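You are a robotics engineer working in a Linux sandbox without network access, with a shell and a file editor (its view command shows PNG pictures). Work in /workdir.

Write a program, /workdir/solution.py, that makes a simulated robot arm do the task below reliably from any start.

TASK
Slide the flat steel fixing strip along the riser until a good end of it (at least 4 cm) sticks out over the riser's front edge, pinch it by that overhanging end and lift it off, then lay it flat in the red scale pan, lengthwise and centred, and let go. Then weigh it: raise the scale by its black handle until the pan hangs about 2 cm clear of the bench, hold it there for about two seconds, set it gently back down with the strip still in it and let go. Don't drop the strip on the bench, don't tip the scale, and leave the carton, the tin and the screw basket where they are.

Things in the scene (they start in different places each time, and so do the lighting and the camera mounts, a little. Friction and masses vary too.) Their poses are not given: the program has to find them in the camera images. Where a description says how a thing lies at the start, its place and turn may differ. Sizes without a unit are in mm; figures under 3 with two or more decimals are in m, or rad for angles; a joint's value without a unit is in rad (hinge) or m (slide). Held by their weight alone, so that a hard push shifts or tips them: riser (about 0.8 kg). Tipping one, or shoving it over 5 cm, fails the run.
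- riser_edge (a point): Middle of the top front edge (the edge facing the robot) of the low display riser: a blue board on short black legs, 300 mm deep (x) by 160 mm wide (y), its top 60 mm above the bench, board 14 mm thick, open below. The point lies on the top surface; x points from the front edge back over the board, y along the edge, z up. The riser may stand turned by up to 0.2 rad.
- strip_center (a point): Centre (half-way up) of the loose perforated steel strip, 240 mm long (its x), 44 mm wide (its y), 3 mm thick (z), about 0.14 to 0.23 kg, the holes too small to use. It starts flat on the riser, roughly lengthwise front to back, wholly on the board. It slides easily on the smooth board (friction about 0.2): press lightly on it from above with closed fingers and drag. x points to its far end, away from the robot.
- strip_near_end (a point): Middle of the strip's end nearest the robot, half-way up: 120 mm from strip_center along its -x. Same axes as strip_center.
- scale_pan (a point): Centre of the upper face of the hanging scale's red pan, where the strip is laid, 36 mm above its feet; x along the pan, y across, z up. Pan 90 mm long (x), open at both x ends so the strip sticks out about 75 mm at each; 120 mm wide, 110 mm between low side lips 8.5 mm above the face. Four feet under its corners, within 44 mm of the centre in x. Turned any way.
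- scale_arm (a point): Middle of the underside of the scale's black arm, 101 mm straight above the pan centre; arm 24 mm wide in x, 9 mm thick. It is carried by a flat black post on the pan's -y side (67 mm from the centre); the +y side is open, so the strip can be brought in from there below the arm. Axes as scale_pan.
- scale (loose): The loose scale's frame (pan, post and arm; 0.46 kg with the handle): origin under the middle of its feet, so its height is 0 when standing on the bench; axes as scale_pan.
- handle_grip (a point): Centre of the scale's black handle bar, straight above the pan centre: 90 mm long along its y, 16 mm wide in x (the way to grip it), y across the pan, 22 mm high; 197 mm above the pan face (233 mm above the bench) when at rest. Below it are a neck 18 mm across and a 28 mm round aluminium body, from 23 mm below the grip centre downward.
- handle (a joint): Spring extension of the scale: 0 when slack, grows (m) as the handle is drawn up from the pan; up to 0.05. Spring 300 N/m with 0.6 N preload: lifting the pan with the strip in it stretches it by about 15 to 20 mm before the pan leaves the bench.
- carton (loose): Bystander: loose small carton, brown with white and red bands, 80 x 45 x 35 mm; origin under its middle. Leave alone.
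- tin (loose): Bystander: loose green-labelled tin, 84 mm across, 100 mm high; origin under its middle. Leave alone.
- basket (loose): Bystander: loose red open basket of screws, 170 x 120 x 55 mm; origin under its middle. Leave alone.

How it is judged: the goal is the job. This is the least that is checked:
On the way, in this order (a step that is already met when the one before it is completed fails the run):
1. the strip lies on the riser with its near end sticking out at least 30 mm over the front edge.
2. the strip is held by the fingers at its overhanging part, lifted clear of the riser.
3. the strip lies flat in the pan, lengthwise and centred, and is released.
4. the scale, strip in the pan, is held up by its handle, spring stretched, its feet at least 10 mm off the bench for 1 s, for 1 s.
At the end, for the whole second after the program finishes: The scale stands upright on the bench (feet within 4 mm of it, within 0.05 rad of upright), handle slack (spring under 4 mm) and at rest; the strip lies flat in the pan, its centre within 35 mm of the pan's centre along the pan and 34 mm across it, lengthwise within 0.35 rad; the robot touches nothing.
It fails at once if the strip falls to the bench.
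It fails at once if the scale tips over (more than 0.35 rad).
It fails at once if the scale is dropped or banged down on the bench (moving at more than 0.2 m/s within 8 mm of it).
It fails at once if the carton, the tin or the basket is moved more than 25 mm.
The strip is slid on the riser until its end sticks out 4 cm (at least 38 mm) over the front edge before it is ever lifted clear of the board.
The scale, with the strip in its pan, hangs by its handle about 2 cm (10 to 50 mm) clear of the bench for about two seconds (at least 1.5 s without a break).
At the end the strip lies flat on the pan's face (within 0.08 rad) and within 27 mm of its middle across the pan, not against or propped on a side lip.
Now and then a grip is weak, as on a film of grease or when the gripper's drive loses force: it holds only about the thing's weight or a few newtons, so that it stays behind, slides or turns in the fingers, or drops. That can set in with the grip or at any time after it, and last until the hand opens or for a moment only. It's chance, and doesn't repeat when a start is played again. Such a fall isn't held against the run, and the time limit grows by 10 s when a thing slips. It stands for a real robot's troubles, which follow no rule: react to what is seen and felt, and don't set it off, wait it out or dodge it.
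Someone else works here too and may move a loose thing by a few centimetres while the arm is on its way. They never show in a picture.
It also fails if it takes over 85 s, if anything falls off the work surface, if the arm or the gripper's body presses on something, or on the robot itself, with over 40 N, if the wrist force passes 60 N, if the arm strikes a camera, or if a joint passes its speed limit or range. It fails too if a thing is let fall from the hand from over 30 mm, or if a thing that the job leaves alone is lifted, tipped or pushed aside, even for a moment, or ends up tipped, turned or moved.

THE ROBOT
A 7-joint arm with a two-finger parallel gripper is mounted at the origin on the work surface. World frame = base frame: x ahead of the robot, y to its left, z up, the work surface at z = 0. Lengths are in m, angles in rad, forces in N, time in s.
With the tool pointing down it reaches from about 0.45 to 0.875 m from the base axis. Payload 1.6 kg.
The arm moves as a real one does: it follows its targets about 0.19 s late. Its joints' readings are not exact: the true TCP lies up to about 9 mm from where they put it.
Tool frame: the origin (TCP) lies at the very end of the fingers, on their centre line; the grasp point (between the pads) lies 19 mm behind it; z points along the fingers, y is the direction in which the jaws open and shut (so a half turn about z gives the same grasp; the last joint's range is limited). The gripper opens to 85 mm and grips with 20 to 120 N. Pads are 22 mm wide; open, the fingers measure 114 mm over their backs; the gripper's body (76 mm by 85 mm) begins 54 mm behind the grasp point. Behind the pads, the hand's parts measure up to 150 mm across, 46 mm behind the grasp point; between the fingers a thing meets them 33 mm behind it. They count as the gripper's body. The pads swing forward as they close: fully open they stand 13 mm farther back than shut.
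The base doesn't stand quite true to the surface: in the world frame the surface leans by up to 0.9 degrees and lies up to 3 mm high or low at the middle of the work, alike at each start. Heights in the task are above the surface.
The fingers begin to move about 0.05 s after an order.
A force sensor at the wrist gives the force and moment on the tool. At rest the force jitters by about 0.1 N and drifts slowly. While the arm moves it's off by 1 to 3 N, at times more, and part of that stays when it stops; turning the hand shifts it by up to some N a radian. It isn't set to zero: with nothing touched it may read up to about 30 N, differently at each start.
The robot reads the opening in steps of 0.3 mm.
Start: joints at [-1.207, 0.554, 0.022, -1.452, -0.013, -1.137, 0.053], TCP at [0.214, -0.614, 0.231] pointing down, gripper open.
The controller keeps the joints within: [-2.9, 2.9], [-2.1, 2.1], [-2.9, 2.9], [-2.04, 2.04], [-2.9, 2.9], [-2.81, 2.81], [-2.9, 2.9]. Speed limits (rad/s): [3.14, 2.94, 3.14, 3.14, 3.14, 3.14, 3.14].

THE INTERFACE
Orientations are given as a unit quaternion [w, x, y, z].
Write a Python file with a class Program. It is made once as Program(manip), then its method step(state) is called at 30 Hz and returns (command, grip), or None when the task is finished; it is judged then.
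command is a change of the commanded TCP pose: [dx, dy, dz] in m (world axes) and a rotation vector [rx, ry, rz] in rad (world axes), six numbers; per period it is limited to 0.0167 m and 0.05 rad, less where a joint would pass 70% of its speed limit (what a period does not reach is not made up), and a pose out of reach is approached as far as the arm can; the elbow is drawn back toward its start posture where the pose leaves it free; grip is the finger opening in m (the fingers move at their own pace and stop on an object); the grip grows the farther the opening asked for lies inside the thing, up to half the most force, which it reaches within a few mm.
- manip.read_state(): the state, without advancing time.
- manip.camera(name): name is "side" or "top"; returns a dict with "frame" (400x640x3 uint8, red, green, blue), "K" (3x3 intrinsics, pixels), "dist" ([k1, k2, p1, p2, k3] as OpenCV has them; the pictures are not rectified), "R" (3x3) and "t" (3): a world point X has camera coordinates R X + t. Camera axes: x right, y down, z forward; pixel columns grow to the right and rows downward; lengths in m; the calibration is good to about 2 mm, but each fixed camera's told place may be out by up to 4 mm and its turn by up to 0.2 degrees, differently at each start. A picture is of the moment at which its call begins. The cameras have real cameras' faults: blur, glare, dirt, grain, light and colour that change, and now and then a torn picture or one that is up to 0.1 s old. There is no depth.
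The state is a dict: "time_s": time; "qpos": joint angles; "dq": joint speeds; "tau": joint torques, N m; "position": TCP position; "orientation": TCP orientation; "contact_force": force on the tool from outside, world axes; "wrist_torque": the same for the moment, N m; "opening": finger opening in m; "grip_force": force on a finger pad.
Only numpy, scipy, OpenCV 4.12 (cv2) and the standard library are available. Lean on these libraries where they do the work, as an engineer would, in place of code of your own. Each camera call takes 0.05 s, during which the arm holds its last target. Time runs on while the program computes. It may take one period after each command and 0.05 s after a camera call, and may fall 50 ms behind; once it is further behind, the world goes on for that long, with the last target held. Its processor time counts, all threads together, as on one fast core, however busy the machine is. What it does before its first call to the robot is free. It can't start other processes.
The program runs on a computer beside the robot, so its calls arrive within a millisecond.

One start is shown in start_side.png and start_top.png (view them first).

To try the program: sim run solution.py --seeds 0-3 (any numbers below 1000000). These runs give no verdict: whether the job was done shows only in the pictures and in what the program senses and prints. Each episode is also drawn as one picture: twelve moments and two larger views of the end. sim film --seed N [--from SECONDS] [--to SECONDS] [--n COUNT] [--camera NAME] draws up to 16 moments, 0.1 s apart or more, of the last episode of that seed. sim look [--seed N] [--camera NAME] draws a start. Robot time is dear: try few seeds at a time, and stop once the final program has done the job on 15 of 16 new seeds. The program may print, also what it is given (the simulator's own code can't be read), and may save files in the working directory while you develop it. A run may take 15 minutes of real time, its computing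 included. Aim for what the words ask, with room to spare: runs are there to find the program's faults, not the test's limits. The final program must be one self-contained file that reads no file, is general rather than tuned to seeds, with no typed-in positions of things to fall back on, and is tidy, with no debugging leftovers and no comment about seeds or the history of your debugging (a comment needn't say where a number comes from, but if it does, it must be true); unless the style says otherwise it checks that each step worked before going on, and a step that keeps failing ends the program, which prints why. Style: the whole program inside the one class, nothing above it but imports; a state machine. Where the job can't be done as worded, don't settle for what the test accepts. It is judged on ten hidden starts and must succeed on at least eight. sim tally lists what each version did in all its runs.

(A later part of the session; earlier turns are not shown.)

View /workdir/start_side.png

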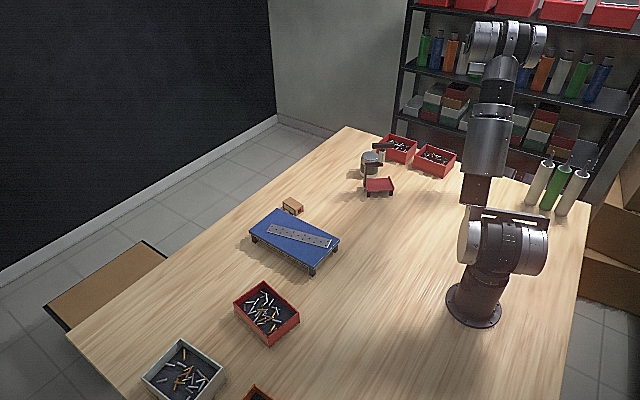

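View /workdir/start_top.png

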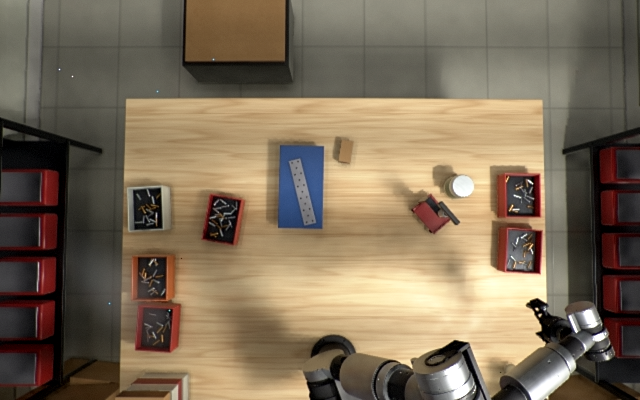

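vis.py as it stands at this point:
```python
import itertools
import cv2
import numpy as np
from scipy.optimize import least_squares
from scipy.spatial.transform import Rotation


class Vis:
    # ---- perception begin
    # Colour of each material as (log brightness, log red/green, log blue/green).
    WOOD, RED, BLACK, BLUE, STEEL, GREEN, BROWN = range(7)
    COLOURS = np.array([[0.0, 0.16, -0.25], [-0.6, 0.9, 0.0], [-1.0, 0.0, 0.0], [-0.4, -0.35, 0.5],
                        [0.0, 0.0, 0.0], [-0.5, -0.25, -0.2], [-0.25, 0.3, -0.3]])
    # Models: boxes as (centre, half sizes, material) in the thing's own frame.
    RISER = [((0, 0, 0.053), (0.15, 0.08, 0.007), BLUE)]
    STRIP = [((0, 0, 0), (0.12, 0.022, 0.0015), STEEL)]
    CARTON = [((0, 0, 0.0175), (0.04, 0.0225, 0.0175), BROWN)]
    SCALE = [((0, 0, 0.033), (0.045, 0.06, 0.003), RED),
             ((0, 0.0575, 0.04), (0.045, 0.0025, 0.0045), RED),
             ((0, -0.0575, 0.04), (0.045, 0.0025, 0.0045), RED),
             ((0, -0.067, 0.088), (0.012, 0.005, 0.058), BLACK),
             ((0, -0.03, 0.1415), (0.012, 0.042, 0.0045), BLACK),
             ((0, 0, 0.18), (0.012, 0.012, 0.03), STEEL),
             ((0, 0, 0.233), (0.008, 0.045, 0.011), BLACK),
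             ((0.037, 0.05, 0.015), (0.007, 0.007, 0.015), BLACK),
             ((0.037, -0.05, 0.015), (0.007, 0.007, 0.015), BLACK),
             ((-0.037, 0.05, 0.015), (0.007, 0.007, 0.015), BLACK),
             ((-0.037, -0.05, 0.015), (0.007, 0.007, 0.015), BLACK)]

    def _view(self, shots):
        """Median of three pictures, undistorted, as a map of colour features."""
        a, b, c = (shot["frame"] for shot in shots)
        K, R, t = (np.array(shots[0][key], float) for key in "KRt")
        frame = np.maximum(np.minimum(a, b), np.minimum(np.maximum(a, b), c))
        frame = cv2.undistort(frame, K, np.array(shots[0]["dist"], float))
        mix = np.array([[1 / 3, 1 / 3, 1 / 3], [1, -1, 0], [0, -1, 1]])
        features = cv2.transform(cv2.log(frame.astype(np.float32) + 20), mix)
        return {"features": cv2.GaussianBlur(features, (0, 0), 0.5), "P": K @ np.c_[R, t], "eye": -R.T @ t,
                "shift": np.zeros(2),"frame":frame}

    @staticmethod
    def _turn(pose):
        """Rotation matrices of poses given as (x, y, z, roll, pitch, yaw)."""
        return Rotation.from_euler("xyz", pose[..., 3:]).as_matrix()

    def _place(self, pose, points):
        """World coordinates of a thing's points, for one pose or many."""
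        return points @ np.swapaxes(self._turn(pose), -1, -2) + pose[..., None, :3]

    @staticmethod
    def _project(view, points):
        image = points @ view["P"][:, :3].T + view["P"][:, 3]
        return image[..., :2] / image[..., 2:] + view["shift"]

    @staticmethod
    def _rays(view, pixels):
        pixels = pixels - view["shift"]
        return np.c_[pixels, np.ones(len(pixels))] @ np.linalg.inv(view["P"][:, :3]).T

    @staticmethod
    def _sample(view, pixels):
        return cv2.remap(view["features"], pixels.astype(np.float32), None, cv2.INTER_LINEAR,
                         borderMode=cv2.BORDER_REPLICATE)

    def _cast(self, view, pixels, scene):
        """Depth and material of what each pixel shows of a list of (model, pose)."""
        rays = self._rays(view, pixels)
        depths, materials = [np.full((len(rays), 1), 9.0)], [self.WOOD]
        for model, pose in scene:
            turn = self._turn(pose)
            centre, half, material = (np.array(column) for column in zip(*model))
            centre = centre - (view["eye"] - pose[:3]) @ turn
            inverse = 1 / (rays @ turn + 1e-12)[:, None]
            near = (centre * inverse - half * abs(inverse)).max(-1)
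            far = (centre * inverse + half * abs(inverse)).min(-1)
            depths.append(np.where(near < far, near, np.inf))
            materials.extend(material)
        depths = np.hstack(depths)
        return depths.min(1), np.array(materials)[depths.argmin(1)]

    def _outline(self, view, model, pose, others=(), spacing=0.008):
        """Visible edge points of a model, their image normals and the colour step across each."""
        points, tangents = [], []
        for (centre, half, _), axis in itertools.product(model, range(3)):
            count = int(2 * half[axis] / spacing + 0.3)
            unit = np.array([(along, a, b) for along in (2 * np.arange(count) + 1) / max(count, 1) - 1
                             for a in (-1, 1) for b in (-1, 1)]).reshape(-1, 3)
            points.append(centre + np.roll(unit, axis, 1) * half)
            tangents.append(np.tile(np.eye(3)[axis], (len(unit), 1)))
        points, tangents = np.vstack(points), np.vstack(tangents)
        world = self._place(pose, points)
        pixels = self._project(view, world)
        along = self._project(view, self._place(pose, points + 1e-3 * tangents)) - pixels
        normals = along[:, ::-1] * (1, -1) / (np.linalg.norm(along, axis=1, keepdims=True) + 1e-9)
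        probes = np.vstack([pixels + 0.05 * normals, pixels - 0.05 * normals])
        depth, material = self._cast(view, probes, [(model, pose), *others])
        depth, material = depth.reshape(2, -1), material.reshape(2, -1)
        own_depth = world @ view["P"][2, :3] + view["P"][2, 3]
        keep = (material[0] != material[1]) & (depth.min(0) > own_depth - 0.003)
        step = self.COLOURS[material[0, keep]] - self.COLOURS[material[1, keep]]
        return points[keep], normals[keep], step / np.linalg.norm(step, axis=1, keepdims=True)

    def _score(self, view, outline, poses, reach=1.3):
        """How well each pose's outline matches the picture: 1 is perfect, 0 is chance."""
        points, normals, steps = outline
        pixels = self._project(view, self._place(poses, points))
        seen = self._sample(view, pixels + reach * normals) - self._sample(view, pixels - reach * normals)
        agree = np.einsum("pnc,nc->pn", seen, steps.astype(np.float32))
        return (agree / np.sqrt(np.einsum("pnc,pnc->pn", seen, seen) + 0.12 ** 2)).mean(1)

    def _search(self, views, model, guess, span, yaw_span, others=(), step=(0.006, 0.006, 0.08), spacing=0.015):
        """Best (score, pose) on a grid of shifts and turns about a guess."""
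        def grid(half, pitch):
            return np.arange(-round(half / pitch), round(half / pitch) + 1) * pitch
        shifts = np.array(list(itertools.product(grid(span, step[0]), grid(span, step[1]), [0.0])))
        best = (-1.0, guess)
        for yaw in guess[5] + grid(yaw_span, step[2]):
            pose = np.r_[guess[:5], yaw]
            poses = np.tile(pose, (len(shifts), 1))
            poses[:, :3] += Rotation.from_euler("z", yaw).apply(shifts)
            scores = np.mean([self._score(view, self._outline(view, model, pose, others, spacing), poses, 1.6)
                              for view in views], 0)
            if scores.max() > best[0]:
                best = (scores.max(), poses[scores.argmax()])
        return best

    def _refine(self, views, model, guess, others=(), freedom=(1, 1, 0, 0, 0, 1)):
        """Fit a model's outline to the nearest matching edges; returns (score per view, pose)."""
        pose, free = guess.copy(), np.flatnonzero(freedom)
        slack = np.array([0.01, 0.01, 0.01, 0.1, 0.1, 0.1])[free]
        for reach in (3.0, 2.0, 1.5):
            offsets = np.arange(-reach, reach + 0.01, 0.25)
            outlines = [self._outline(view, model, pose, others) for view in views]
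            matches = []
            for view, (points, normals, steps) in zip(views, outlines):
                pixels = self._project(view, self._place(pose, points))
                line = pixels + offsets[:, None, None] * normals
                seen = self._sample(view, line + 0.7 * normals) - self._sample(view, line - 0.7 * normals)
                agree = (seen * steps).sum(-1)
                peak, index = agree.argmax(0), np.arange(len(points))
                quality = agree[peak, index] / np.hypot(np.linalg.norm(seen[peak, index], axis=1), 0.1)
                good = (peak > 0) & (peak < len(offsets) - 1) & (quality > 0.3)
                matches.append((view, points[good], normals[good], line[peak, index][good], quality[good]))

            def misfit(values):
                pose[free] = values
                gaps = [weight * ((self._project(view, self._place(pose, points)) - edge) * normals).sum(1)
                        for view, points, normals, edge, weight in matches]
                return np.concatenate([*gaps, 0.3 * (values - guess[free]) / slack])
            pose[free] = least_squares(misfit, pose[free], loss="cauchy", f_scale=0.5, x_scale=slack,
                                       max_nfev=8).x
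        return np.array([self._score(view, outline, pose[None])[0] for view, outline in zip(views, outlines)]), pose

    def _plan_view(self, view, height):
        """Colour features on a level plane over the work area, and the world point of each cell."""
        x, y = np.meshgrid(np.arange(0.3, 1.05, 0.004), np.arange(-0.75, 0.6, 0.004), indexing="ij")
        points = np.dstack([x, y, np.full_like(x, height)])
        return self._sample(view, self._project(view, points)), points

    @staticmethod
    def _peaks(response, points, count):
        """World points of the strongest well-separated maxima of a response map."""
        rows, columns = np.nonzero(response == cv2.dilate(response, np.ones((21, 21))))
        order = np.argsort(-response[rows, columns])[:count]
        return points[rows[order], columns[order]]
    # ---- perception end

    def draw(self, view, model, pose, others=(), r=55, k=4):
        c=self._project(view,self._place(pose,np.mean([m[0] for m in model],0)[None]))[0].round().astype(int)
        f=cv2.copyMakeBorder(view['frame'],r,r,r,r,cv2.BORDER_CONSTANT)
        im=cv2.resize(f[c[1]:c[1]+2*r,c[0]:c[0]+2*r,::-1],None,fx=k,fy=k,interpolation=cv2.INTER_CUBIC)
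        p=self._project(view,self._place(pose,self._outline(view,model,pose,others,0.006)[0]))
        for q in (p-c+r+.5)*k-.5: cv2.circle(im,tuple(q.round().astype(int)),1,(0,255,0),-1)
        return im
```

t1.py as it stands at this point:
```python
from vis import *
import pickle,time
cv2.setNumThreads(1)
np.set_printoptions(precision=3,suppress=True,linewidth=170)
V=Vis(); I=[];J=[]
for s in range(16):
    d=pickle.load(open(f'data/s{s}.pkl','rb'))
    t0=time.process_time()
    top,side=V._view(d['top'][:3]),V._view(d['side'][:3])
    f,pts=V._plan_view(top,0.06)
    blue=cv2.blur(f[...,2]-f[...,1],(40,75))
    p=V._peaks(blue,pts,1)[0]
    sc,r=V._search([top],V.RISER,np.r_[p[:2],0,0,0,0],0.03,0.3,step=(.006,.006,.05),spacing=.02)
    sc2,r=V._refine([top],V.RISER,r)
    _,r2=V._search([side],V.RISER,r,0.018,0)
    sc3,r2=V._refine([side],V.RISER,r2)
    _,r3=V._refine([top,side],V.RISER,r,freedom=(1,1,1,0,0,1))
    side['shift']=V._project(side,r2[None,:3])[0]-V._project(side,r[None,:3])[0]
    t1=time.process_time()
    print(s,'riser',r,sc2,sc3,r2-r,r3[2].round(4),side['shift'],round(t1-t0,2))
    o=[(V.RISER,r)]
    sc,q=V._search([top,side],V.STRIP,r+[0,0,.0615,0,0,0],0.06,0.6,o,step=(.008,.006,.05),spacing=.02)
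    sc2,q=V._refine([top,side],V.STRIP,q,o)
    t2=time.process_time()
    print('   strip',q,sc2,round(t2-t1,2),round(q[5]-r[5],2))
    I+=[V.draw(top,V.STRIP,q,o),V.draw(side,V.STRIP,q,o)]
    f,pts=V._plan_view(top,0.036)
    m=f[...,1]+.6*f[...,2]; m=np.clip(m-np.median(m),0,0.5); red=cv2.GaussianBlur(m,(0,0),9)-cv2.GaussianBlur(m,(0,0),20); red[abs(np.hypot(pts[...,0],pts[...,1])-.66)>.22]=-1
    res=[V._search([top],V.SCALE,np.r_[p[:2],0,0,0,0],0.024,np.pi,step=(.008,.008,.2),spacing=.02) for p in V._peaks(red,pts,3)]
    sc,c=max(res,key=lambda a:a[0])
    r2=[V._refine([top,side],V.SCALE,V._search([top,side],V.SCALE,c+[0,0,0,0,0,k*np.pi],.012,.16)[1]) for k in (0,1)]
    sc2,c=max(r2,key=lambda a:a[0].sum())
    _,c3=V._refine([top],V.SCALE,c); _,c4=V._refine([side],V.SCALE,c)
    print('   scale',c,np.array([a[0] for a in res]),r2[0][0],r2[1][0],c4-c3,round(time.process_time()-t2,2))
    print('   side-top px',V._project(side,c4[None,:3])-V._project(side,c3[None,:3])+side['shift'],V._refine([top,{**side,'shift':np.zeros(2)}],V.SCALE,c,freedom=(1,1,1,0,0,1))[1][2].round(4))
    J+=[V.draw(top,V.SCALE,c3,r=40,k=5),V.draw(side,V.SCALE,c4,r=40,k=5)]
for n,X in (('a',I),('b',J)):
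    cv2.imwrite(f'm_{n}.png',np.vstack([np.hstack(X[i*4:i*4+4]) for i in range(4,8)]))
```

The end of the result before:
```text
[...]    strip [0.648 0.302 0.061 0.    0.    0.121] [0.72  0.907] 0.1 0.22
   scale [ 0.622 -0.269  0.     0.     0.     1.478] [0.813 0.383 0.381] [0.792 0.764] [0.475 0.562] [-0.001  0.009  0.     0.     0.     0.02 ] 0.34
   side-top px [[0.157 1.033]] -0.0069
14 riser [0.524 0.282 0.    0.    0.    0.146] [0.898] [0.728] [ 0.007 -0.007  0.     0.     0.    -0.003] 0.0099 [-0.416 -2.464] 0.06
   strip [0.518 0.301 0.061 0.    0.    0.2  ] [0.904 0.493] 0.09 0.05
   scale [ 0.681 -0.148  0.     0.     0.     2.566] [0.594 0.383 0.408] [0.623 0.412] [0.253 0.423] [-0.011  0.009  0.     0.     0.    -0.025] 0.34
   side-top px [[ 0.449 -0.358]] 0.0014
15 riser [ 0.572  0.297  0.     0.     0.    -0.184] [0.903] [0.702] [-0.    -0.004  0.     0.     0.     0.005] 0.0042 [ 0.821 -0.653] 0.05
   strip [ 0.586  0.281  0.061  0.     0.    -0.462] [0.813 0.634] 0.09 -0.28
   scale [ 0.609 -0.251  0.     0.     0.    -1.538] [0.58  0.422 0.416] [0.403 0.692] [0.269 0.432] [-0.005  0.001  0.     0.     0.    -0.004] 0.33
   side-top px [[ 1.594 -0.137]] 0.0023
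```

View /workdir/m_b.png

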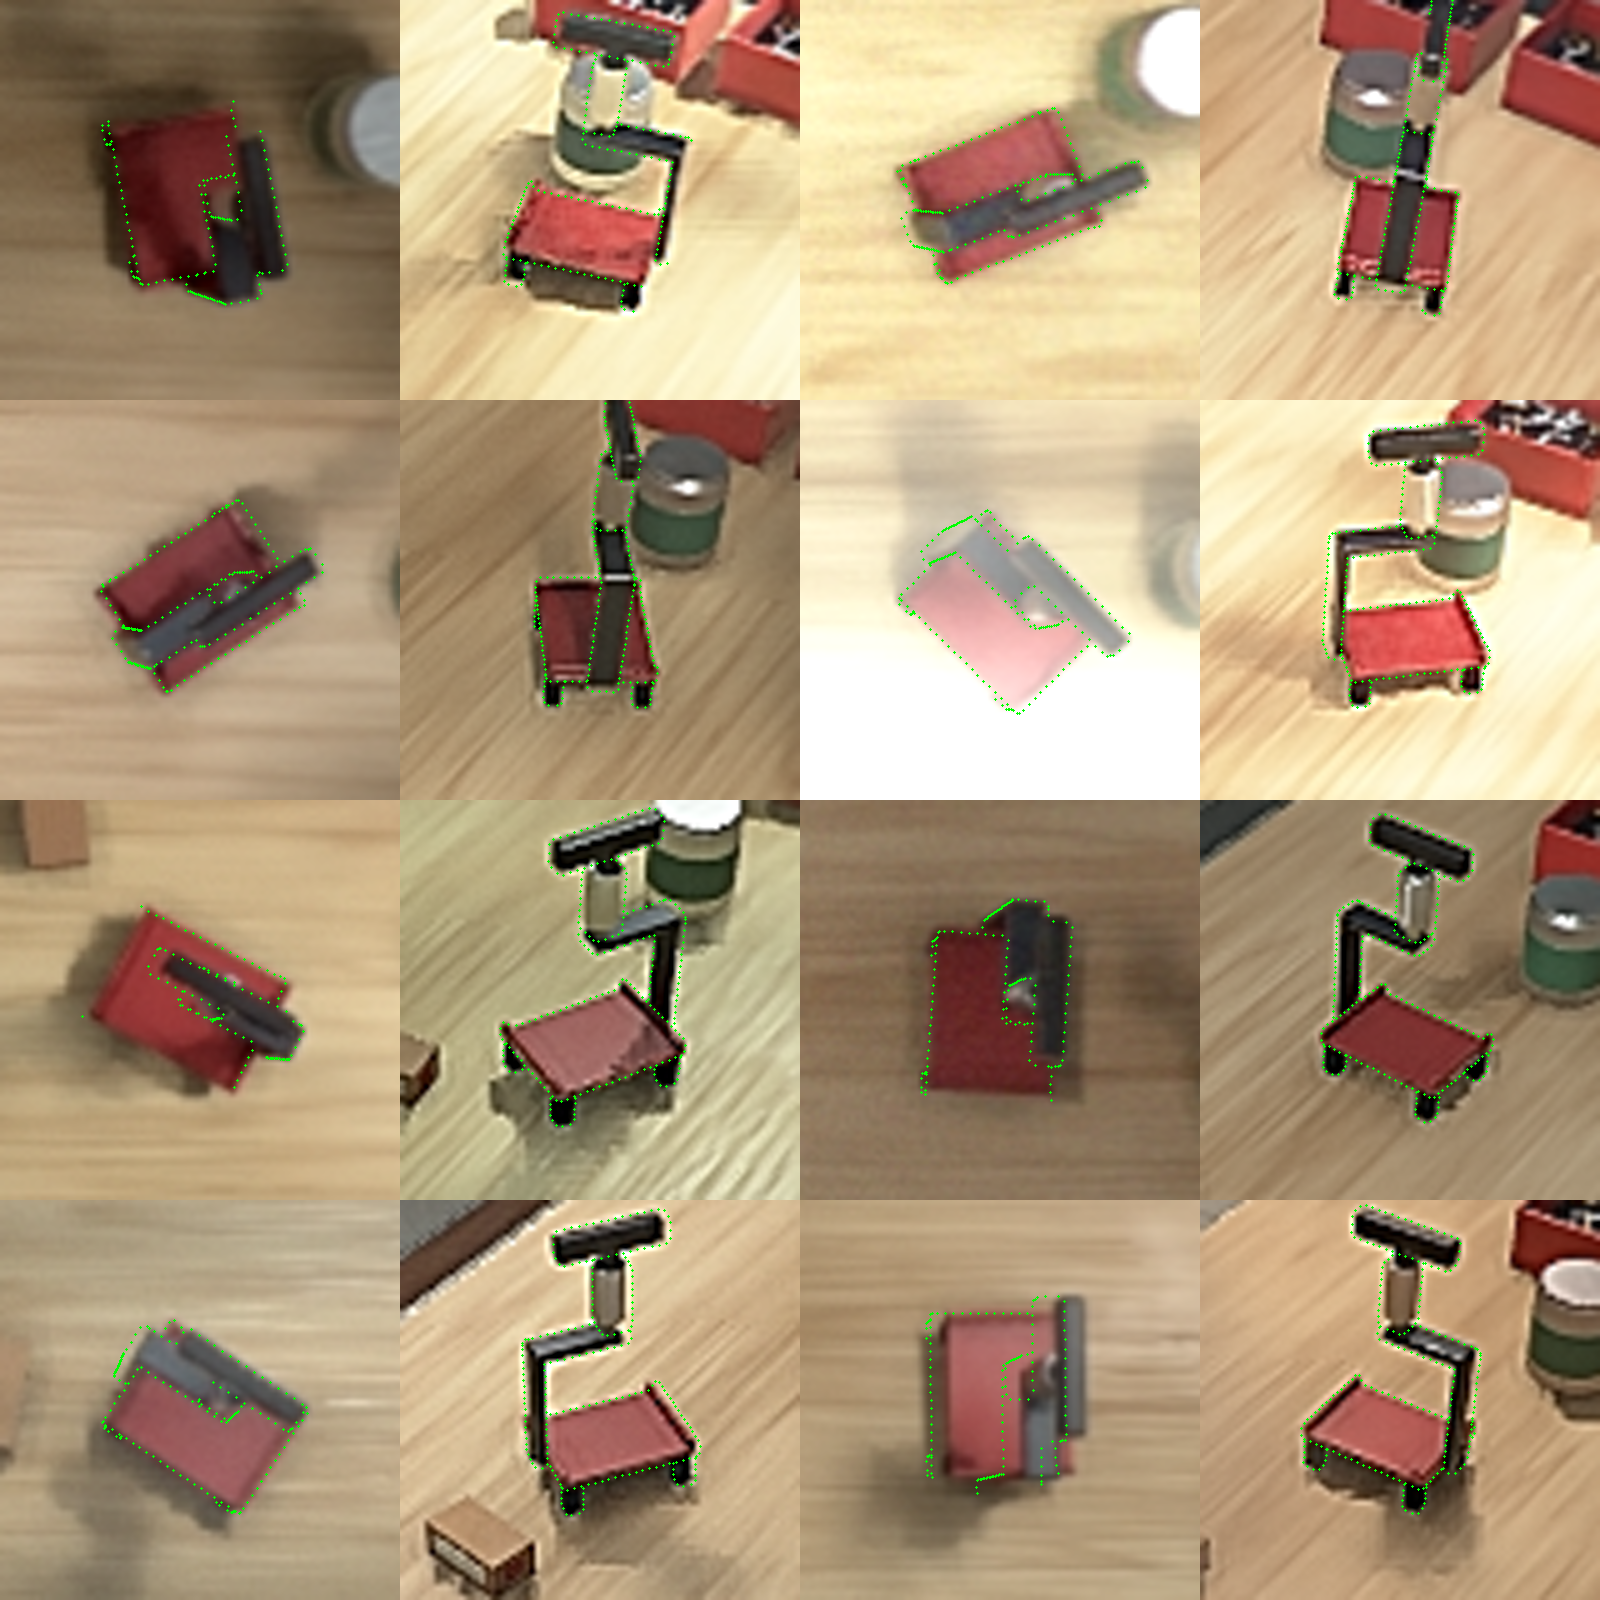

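```bash
cd /workdir; python3 - <<'E'
s=open('vis.py').read()
s=s.replace("[[1 / 3, 1 / 3, 1 / 3], [1, -1, 0]","[[0.13, 0.13, 0.13], [1, -1, 0]")
s=s.replace("""[[0.0, 0.16, -0.25], [-0.6, 0.9, 0.0], [-1.0, 0.0, 0.0], [-0.4, -0.35, 0.5],
                        [0.0, 0.0, 0.0], [-0.5, -0.25, -0.2], [-0.25, 0.3, -0.3]])""","""[[0.0, 0.16, -0.25], [-0.2, 0.75, 0.0], [-0.35, 0.0, 0.0], [-0.15, -0.35, 0.45],
                        [-0.02, 0.0, 0.0], [-0.2, -0.22, -0.15], [-0.1, 0.27, -0.28]])""")
s=s.replace("0.12 ** 2","0.08 ** 2").replace("axis=1), 0.1)","axis=1), 0.06)")
s=s.replace("    SCALE = [","""    TIN = [((0, 0, z), (0.042 * np.cos(a), 0.042 * np.sin(a), half), material)
           for z, half, material in ((0.045, 0.025, 5), (0.085, 0.015, 4)) for a in (0.35, 0.79, 1.22)]
    SCALE = [""")
open('vis.py','w').write(s)
s=open('t1.py').read()
s=s.replace("for n,X in (('a',I)","""    t2=time.process_time()
    f,pts=V._plan_view(side,0.06); g=-cv2.GaussianBlur(f[...,1]+f[...,2],(0,0),5); g[abs(np.hypot(pts[...,0],pts[...,1])-.7)>.25]=-1
    res=[V._search([top,side],V.TIN,np.r_[p[:2],0,0,0,0],0.09,0,[(V.SCALE,c)]) for p in V._peaks(g,pts,3)]
    sc,tin=max(res,key=lambda a:a[0]); sc,tin=V._refine([top,side],V.TIN,tin,[(V.SCALE,c)],(1,1,0,0,0,0))
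    t3=time.process_time()
    sc2,car=V._search([top,side],V.CARTON,c,0.24,np.pi/2,step=(.008,.008,.2),spacing=.02)
    sc2,car=V._refine([top,side],V.CARTON,car)
    loc=lambda p:((p[:3]-c[:3])@V._turn(c))[:2]
    print('   tin',tin[:2],loc(tin),sc,np.array([a[0] for a in res]),round(t3-t2,2),'carton',car[[0,1,5]],loc(car),sc2,round(time.process_time()-t3,2))
    K+=[V.draw(top,V.TIN,tin,r=25),V.draw(side,V.TIN,tin,r=25),V.draw(top,V.CARTON,car,r=25),V.draw(side,V.CARTON,car,r=25)]
cv2.imwrite('m_c.png',np.vstack([np.hstack(K[i*8:i*8+8]) for i in range(8)]))
for n,X in (('a',I)""").replace("I=[];","I=[];K=[];")
open('t1.py','w').write(s)
E
OMP_NUM_THREADS=1 OPENBLAS_NUM_THREADS=1 python3 t1.py | grep -v -e side-top
cat > exp.py <<'E'
import numpy as np, pickle
from scipy.spatial.transform import Rotation as Ro
class Program:
    def __init__(s, m):
        s.m=m; s.g=None; s.log=[]; s.pics=[]; s.grip=0.085; s.tag=''
    def step(s, st):
        s.st=st
        if s.g is None:
            s.p=st['position'].copy(); s.r=Ro.from_quat(st['orientation'],scalar_first=True); s.g=s.run()
        s.log.append(dict(st,cmd=s.p.copy(),cr=s.r.as_quat(),tag=s.tag))
        try: p,r=next(s.g)
        except StopIteration:
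            pickle.dump((s.log,s.pics),open('data/exp.pkl','wb')); return None
        c=np.r_[p-s.p,(r*s.r.inv()).as_rotvec()]; s.p=np.array(p); s.r=r
        return c,s.grip
    def go(s,p,yaw,T,w=.6,tilt=0):
        r=Ro.from_euler('z',yaw)*Ro.from_euler('y',tilt)*Ro.from_euler('x',np.pi); p0,r0=s.p.copy(),s.r; d=(r*r0.inv()).as_rotvec(); n=int(T*30)
        for i in range(1,n+1):
            u=.5-.5*np.cos(np.pi*i/n); yield p0+u*(np.array(p)-p0),Ro.from_rotvec(u*d)*r0
        for i in range(int(w*30)): yield s.p,s.r
        print(s.tag,np.round(s.st['position']-s.p,4),np.round((Ro.from_quat(s.st['orientation'],scalar_first=True)*s.r.inv()).as_rotvec(),3),np.round(s.st['qpos'],2),np.round(s.st['contact_force'],1),np.round(s.st['wrist_torque'],3))
    def pic(s):
        s.pics.append((s.st,s.m.camera('top'),s.m.camera('side')))
    def run(s):
        s.tag='up'; yield from s.go([.25,-.6,.33],-1.2,1)
        s.tag='over'; yield from s.go([.495,-.111,.33],0,2); s.pic()
        s.grip=0; s.tag='strip'; yield from s.go([.684,.21,.12],0,2.5); s.pic()
        yield from s.go([.684,.21,.08],0,.7)
        f0=s.st['contact_force'][2]; s.tag='touch'
        while s.st['contact_force'][2]-f0<4 and s.p[2]>.045: yield s.p-[0,0,.0003],s.r
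        for i in range(20): yield s.p,s.r
        s.tag='drag'; yield from s.go([.58,.225,s.p[2]],-.1,2.5); s.pic()
        s.tag='lift'; yield from s.go([.58,.225,.1],-.1,.7,0); s.grip=.085
        s.tag='pre'; yield from s.go([.487,.235,.1],-.1,1); s.pic()
        s.tag='in'; yield from s.go([.43,.1,.1],.6,1.5); s.pic()
        s.tag='in2'; yield from s.go([.36,.0,.1],0,1.5); s.pic()
        s.tag='tilt'; yield from s.go([.5,.0,.35],-1,2,tilt=.4); s.pic()
E
sim run exp.py --seeds 0
```

View /workdir/m_c.png

```text
0 riser [ 0.673  0.213  0.     0.     0.    -0.199] [0.921] [0.915] [-0.007  0.002  0.     0.     0.     0.004] -0.0024 [1.24  1.153] 0.09
   strip [ 0.684  0.21   0.061  0.     0.    -0.064] [0.84  0.962] 0.11 0.13
   scale [ 0.495 -0.113  0.     0.     0.    -0.021] [0.899 0.34  0.294] [0.882 0.764] [0.696 0.503] [-0.002 -0.001  0.     0.     0.     0.03 ] 0.4
   tin [ 0.594 -0.439] [ 0.106 -0.324] [0.637 0.593] [0.661 0.028 0.035] 0.08 carton [ 0.717 -0.024 -0.161] [0.221 0.093] [0.478 0.797] 0.3
1 riser [0.691 0.181 0.    0.    0.    0.178] [0.959] [0.915] [-0.001 -0.006  0.     0.     0.    -0.013] 0.0028 [ 1.365 -0.936] 0.06
   strip [0.676 0.165 0.061 0.    0.    0.44 ] [0.946 0.962] 0.09 0.26
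   scale [ 0.585 -0.257  0.     0.     0.     3.418] [0.793 0.226 0.301] [0.742 0.553] [0.748 0.771] [0.001 0.005 0.    0.    0.    0.019] 0.33
   tin [ 0.523 -0.421] [0.105 0.141] [0.628 0.53 ] [0.594 0.049 0.066] 0.07 carton [ 0.569 -0.282  5.056] [0.022 0.02 ] [0.413 0.672] 0.33
2 riser [ 0.547  0.262  0.     0.     0.    -0.166] [0.93] [0.91] [0.004 0.002 0.    0.    0.    0.002] -0.0036 [-1.286 -0.147] 0.07
   strip [0.56  0.255 0.061 0.    0.    0.027] [0.83  0.882] 0.09 0.19
   scale [ 0.643 -0.17   0.     0.     0.    -0.674] [0.758 0.395 0.306] [0.69  0.685] [0.451 0.496] [-0.005  0.009  0.     0.     0.    -0.01 ] 0.34
   tin [ 0.623 -0.429] [ 0.146 -0.215] [0.63  0.548] [0.681 0.165 0.054] 0.07 carton [ 0.729 -0.014  0.173] [-0.03   0.176] [0.349 0.892] 0.31
3 riser [0.653 0.129 0.    0.    0.    0.034] [0.94] [0.915] [ 0.002  0.004  0.     0.     0.    -0.004] -0.0033 [-1.069  0.491] 0.06
   strip [ 0.657  0.102  0.061  0.     0.    -0.   ] [0.916 0.958] 0.1 -0.03
   scale [ 0.636 -0.18   0.     0.     0.    -1.662] [0.75  0.309 0.301] [0.703 0.756] [0.467 0.547] [-0.001 -0.002  0.     0.     0.     0.022] 0.35
   tin [ 0.573 -0.426] [ 0.25 -0.04] [0.648 0.718] [0.702 0.056 0.11 ] 0.07 carton [ 0.709 -0.043 -2.815] [-0.143  0.06 ] [0.478 0.85 ] 0.31
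4 riser [ 0.61   0.124  0.     0.     0.    -0.173] [0.957] [0.925] [-0.001  0.003  0.     0.     0.    -0.024] -0.0067 [-0.226  0.629] 0.06
   strip [ 0.603  0.104  0.061  0.     0.    -0.371] [0.947 0.926] 0.09 -0.2
   scale [ 0.639 -0.115  0.     0.     0.     0.659] [0.912 0.308 0.319] [0.86  0.773] [0.726 0.679] [0.002 0.006 0.    0.    0.    0.   ] 0.34
   tin [ 0.621 -0.467] [-0.23  -0.267] [0.606 0.53 ] [0.615 0.088 0.067] 0.07 carton [ 0.63  -0.146 -0.957] [-0.027 -0.019] [0.536 0.695] 0.31
5 riser [ 0.688  0.1    0.     0.     0.    -0.089] [0.973] [0.915] [0.003 0.002 0.    0.    0.    0.003] -0.0032 [-1.05   0.075] 0.06
   strip [ 0.674  0.101  0.061  0.     0.    -0.506] [0.954 0.963] 0.09 -0.42
   scale [ 0.517 -0.232  0.     0.     0.    -1.374] [0.767 0.351 0.288] [0.657 0.682] [0.427 0.488] [-0.009  0.002  0.     0.     0.    -0.011] 0.35
   tin [ 0.592 -0.454] [0.233 0.03 ] [0.638 0.65 ] [0.586 0.135 0.116] 0.07 carton [ 0.554 -0.225 -1.36 ] [0.001 0.038] [0.493 0.507] 0.31
6 riser [ 0.612  0.193  0.     0.     0.    -0.045] [0.966] [0.938] [ 0.003 -0.003  0.     0.     0.    -0.011] 0.0009 [-0.215 -0.862] 0.07
   strip [ 0.614  0.179  0.061  0.     0.    -0.079] [0.904 0.939] 0.1 -0.03
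   scale [ 0.57  -0.18   0.     0.     0.     0.028] [0.89  0.291 0.44 ] [0.837 0.779] [0.67  0.503] [-0.001  0.008  0.     0.     0.     0.024] 0.35
   tin [ 0.575 -0.464] [-0.003 -0.284] [0.59 0.55] [0.645 0.093 0.084] 0.07 carton [ 0.572 -0.233 -0.415] [ 0.    -0.053] [0.258 0.383] 0.3
7 riser [ 0.632  0.226  0.     0.     0.    -0.107] [0.954] [0.845] [0.008 0.003 0.    0.    0.    0.011] -0.0052 [-2.143 -0.341] 0.06
   strip [ 0.645  0.213  0.061  0.     0.    -0.151] [0.901 0.861] 0.09 -0.04
   scale [ 0.477 -0.303  0.     0.     0.     0.857] [0.733 0.307 0.412] [0.694 0.559] [0.503 0.368] [-0.004  0.003  0.     0.     0.     0.018] 0.34
   tin [ 0.593 -0.444] [-0.031 -0.18 ] [0.641 0.444] [0.546 0.055 0.051] 0.07 carton [ 0.454 -0.289  0.88 ] [-0.005  0.027] [0.532 0.512] 0.31
8 riser [0.645 0.226 0.    0.    0.    0.114] [0.974] [0.922] [-0.003 -0.009  0.     0.     0.    -0.004] 0.0009 [ 2.426 -1.283] 0.06
   strip [0.63  0.219 0.061 0.    0.    0.4  ] [0.904 0.886] 0.09 0.29
   scale [ 0.479 -0.315  0.     0.     0.    -1.383] [0.664 0.292 0.328] [0.61  0.514] [0.411 0.359] [-0.003  0.015  0.     0.     0.     0.023] 0.35
   tin [ 0.526 -0.45 ] [0.141 0.021] [0.538 0.32 ] [0.41  0.117 0.046] 0.07 carton [ 0.372 -0.618 -3.116] [ 0.277 -0.161] [0.514 0.701] 0.33
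9 riser [0.673 0.162 0.    0.    0.    0.109] [0.935] [0.872] [-0.011  0.012  0.     0.     0.    -0.   ] -0.0141 [0.098 3.237] 0.06
   strip [0.685 0.182 0.061 0.    0.    0.082] [0.919 0.954] 0.1 -0.03
   scale [ 0.465 -0.336  0.     0.     0.    -2.8  ] [0.811 0.315 0.307] [0.786 0.68 ] [0.572 0.629] [ 0.004 -0.002  0.     0.     0.     0.013] 0.36
   tin [ 0.554 -0.458] [-0.043  0.145] [0.586 0.712] [0.657 0.052 0.078] 0.07 carton [ 0.492 -0.346 -1.253] [-0.022  0.019] [0.51  0.441] 0.34
10 riser [ 0.59   0.248  0.     0.     0.    -0.143] [0.959] [0.894] [-0.003  0.007  0.     0.     0.     0.006] -0.0083 [-0.757  1.765] 0.06
   strip [ 0.592  0.225  0.061  0.     0.    -0.069] [0.946 0.924] 0.09 0.07
   scale [ 0.514 -0.257  0.     0.     0.    -2.551] [0.786 0.291 0.223] [0.781 0.717] [0.576 0.512] [-0.002  0.002  0.     0.     0.    -0.005] 0.35
   tin [ 0.53  -0.442] [0.09  0.162] [0.622 0.669] [0.64  0.047 0.048] 0.08 carton [ 0.542 -0.262 -4.297] [-0.02  0.02] [0.621 0.548] 0.36
11 riser [ 0.688  0.1    0.     0.     0.    -0.188] [0.925] [0.904] [ 0.009 -0.002  0.     0.     0.    -0.004] 0.0014 [-1.555 -1.339] 0.06
   strip [0.671 0.092 0.061 0.    0.    0.088] [0.75  0.922] 0.09 0.28
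   scale [ 0.557 -0.314  0.     0.     0.     2.336] [0.587 0.29  0.223] [0.54  0.535] [0.352 0.357] [-0.005  0.013  0.     0.     0.    -0.021] 0.38
   tin [ 0.582 -0.469] [-0.129  0.089] [0.35 0.35] [0.361 0.069 0.085] 0.08 carton [ 0.528 -0.339  2.28 ] [0.002 0.039] [0.355 0.617] 0.38
12 riser [ 0.547  0.308  0.     0.     0.    -0.126] [0.964] [0.924] [ 0.002 -0.004  0.     0.     0.    -0.005] -0.0012 [ 0.252 -1.077] 0.08
   strip [ 0.56   0.314  0.061  0.     0.    -0.223] [0.862 0.835] 0.1 -0.1
   scale [ 0.526 -0.146  0.     0.     0.    -0.458] [0.776 0.195 0.345] [0.683 0.626] [0.617 0.467] [-0.002  0.003  0.     0.     0.    -0.023] 0.4
   tin [ 0.575 -0.418] [ 0.165 -0.223] [0.468 0.364] [0.413 0.036 0.135] 0.09 carton [ 0.504 -0.19  -1.077] [-0.    -0.049] [0.533 0.347] 0.34
13 riser [ 0.658  0.281  0.     0.     0.    -0.101] [0.869] [0.935] [-0.002 -0.004  0.     0.     0.    -0.002] 0.0 [ 1.222 -0.448] 0.06
   strip [0.648 0.303 0.061 0.    0.    0.121] [0.673 0.924] 0.11 0.22
   scale [ 0.621 -0.269  0.     0.     0.     1.507] [0.736 0.332 0.29 ] [0.72  0.682] [0.49  0.518] [-0.001  0.011  0.     0.     0.    -0.005] 0.38
   tin [ 0.575 -0.471] [-0.204  0.034] [0.589 0.463] [0.619 0.119 0.049] 0.08 carton [ 0.646 -0.254  3.108] [ 0.017 -0.023] [0.588 0.367] 0.36
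14 riser [0.524 0.282 0.    0.    0.    0.144] [0.966] [0.885] [ 0.007 -0.007  0.     0.     0.    -0.002] 0.0093 [-0.44  -2.463] 0.07
   strip [0.518 0.301 0.061 0.    0.    0.199] [0.93  0.462] 0.1 0.05
   scale [ 0.683 -0.15   0.     0.     0.     2.567] [0.588 0.303 0.369] [0.637 0.324] [0.398 0.239] [-0.008  0.014  0.     0.     0.     0.029] 0.36
   tin [ 0.581 -0.417] [-0.06   0.279] [0.532 0.318] [0.448 0.043 0.128] 0.08 carton [0.693 0.016 2.963] [ 0.082 -0.144] [0.388 0.785] 0.38
15 riser [ 0.572  0.297  0.     0.     0.    -0.185] [0.965] [0.869] [-0.001 -0.004  0.     0.     0.    -0.002] 0.0025 [ 1.089 -0.609] 0.07
   strip [ 0.586  0.281  0.061  0.     0.    -0.462] [0.83  0.471] 0.1 -0.28
   scale [ 0.611 -0.261  0.     0.     0.    -1.561] [0.628 0.275 0.313] [0.574 0.47 ] [0.293 0.288] [-0.003  0.014  0.     0.     0.     0.008] 0.42
   tin [ 0.545 -0.484] [ 0.222 -0.067] [0.537 0.416] [0.488 0.043 0.056] 0.1 carton [ 0.691 -0.023 -3.252] [-0.237  0.082] [0.548 0.638] 0.36
seed 0: ran (25.77 s)
  peaks (forces smoothed over 0.04 s; joint_speed as a share of its limit): {'wrist_N': 18.03, 'joint_speed': 0.62}
  printed:
    up [ 0.0001  0.     -0.0002] [0. 0. 0.] [-1.17  0.49  0.05 -1.31 -0.02 -1.34  0.09] [  3.1   6.7 -10.6] [ 0.211 -0.008  0.072]
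    over [-0.0002 -0.0005  0.0001] [-0.001 -0.    -0.   ] [-0.37  0.19  0.24 -1.74 -0.05 -1.22 -0.11] [ -0.8   4.6 -10.2] [0.057 0.074 0.03 ]
    strip [ 0.     -0.0002  0.0003] [-0. -0. -0.] [ 0.25  0.75  0.15 -1.38 -0.12 -1.02  0.43] [ -0.7   4.3 -10.3] [0.048 0.068 0.004]
    strip [-0.0006 -0.0002 -0.0001] [-0.     0.001  0.   ] [ 0.27  0.8   0.11 -1.4  -0.1  -0.95  0.41] [ -0.6   4.4 -10.2] [0.065 0.066 0.018]
    drag [0.0046 0.0002 0.0024] [ 0.001 -0.009  0.001] [ 0.42  0.71 -0.01 -1.66  0.01 -0.76  0.51] [3.3 4.  7. ] [-0.045 -0.641  0.039]
    lift [ 0.0002 -0.0002 -0.0066] [ 0.    -0.001 -0.001] [ 0.42  0.66 -0.01 -1.65  0.01 -0.83  0.51] [  0.5   4.9 -10.8] [0.065 0.07  0.023]
    pre [ 0.0001 -0.0002 -0.0001] [-0.     0.    -0.001] [ 0.54  0.55 -0.05 -1.86  0.04 -0.73  0.57] [ -0.3   4.6 -10.3] [0.049 0.055 0.015]
    in [-0.0001 -0.0001  0.0001] [ 0. -0. -0.] [ 0.59  0.51 -0.38 -2.04  0.3  -0.65 -0.6 ] [ -1.4   2.5 -10.6] [-0.016  0.025 -0.011]
    in2 [0.0121 0.0024 0.0033] [0.003 0.012 0.014] [ 0.82  1.3  -1.52 -2.04  1.34 -1.41 -1.21] [ -0.6   5.1 -10.8] [0.059 0.043 0.016]
    tilt [0.01   0.001  0.0024] [0.015 0.006 0.006] [ 0.38  0.7  -0.97 -1.31  0.75 -1.8   0.44] [ 2.6  6.3 -9.2] [-0.159 -0.187 -0.033]
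seed 0 drawn, picture: /workdir/pics/film_19_0.png
1 run
```

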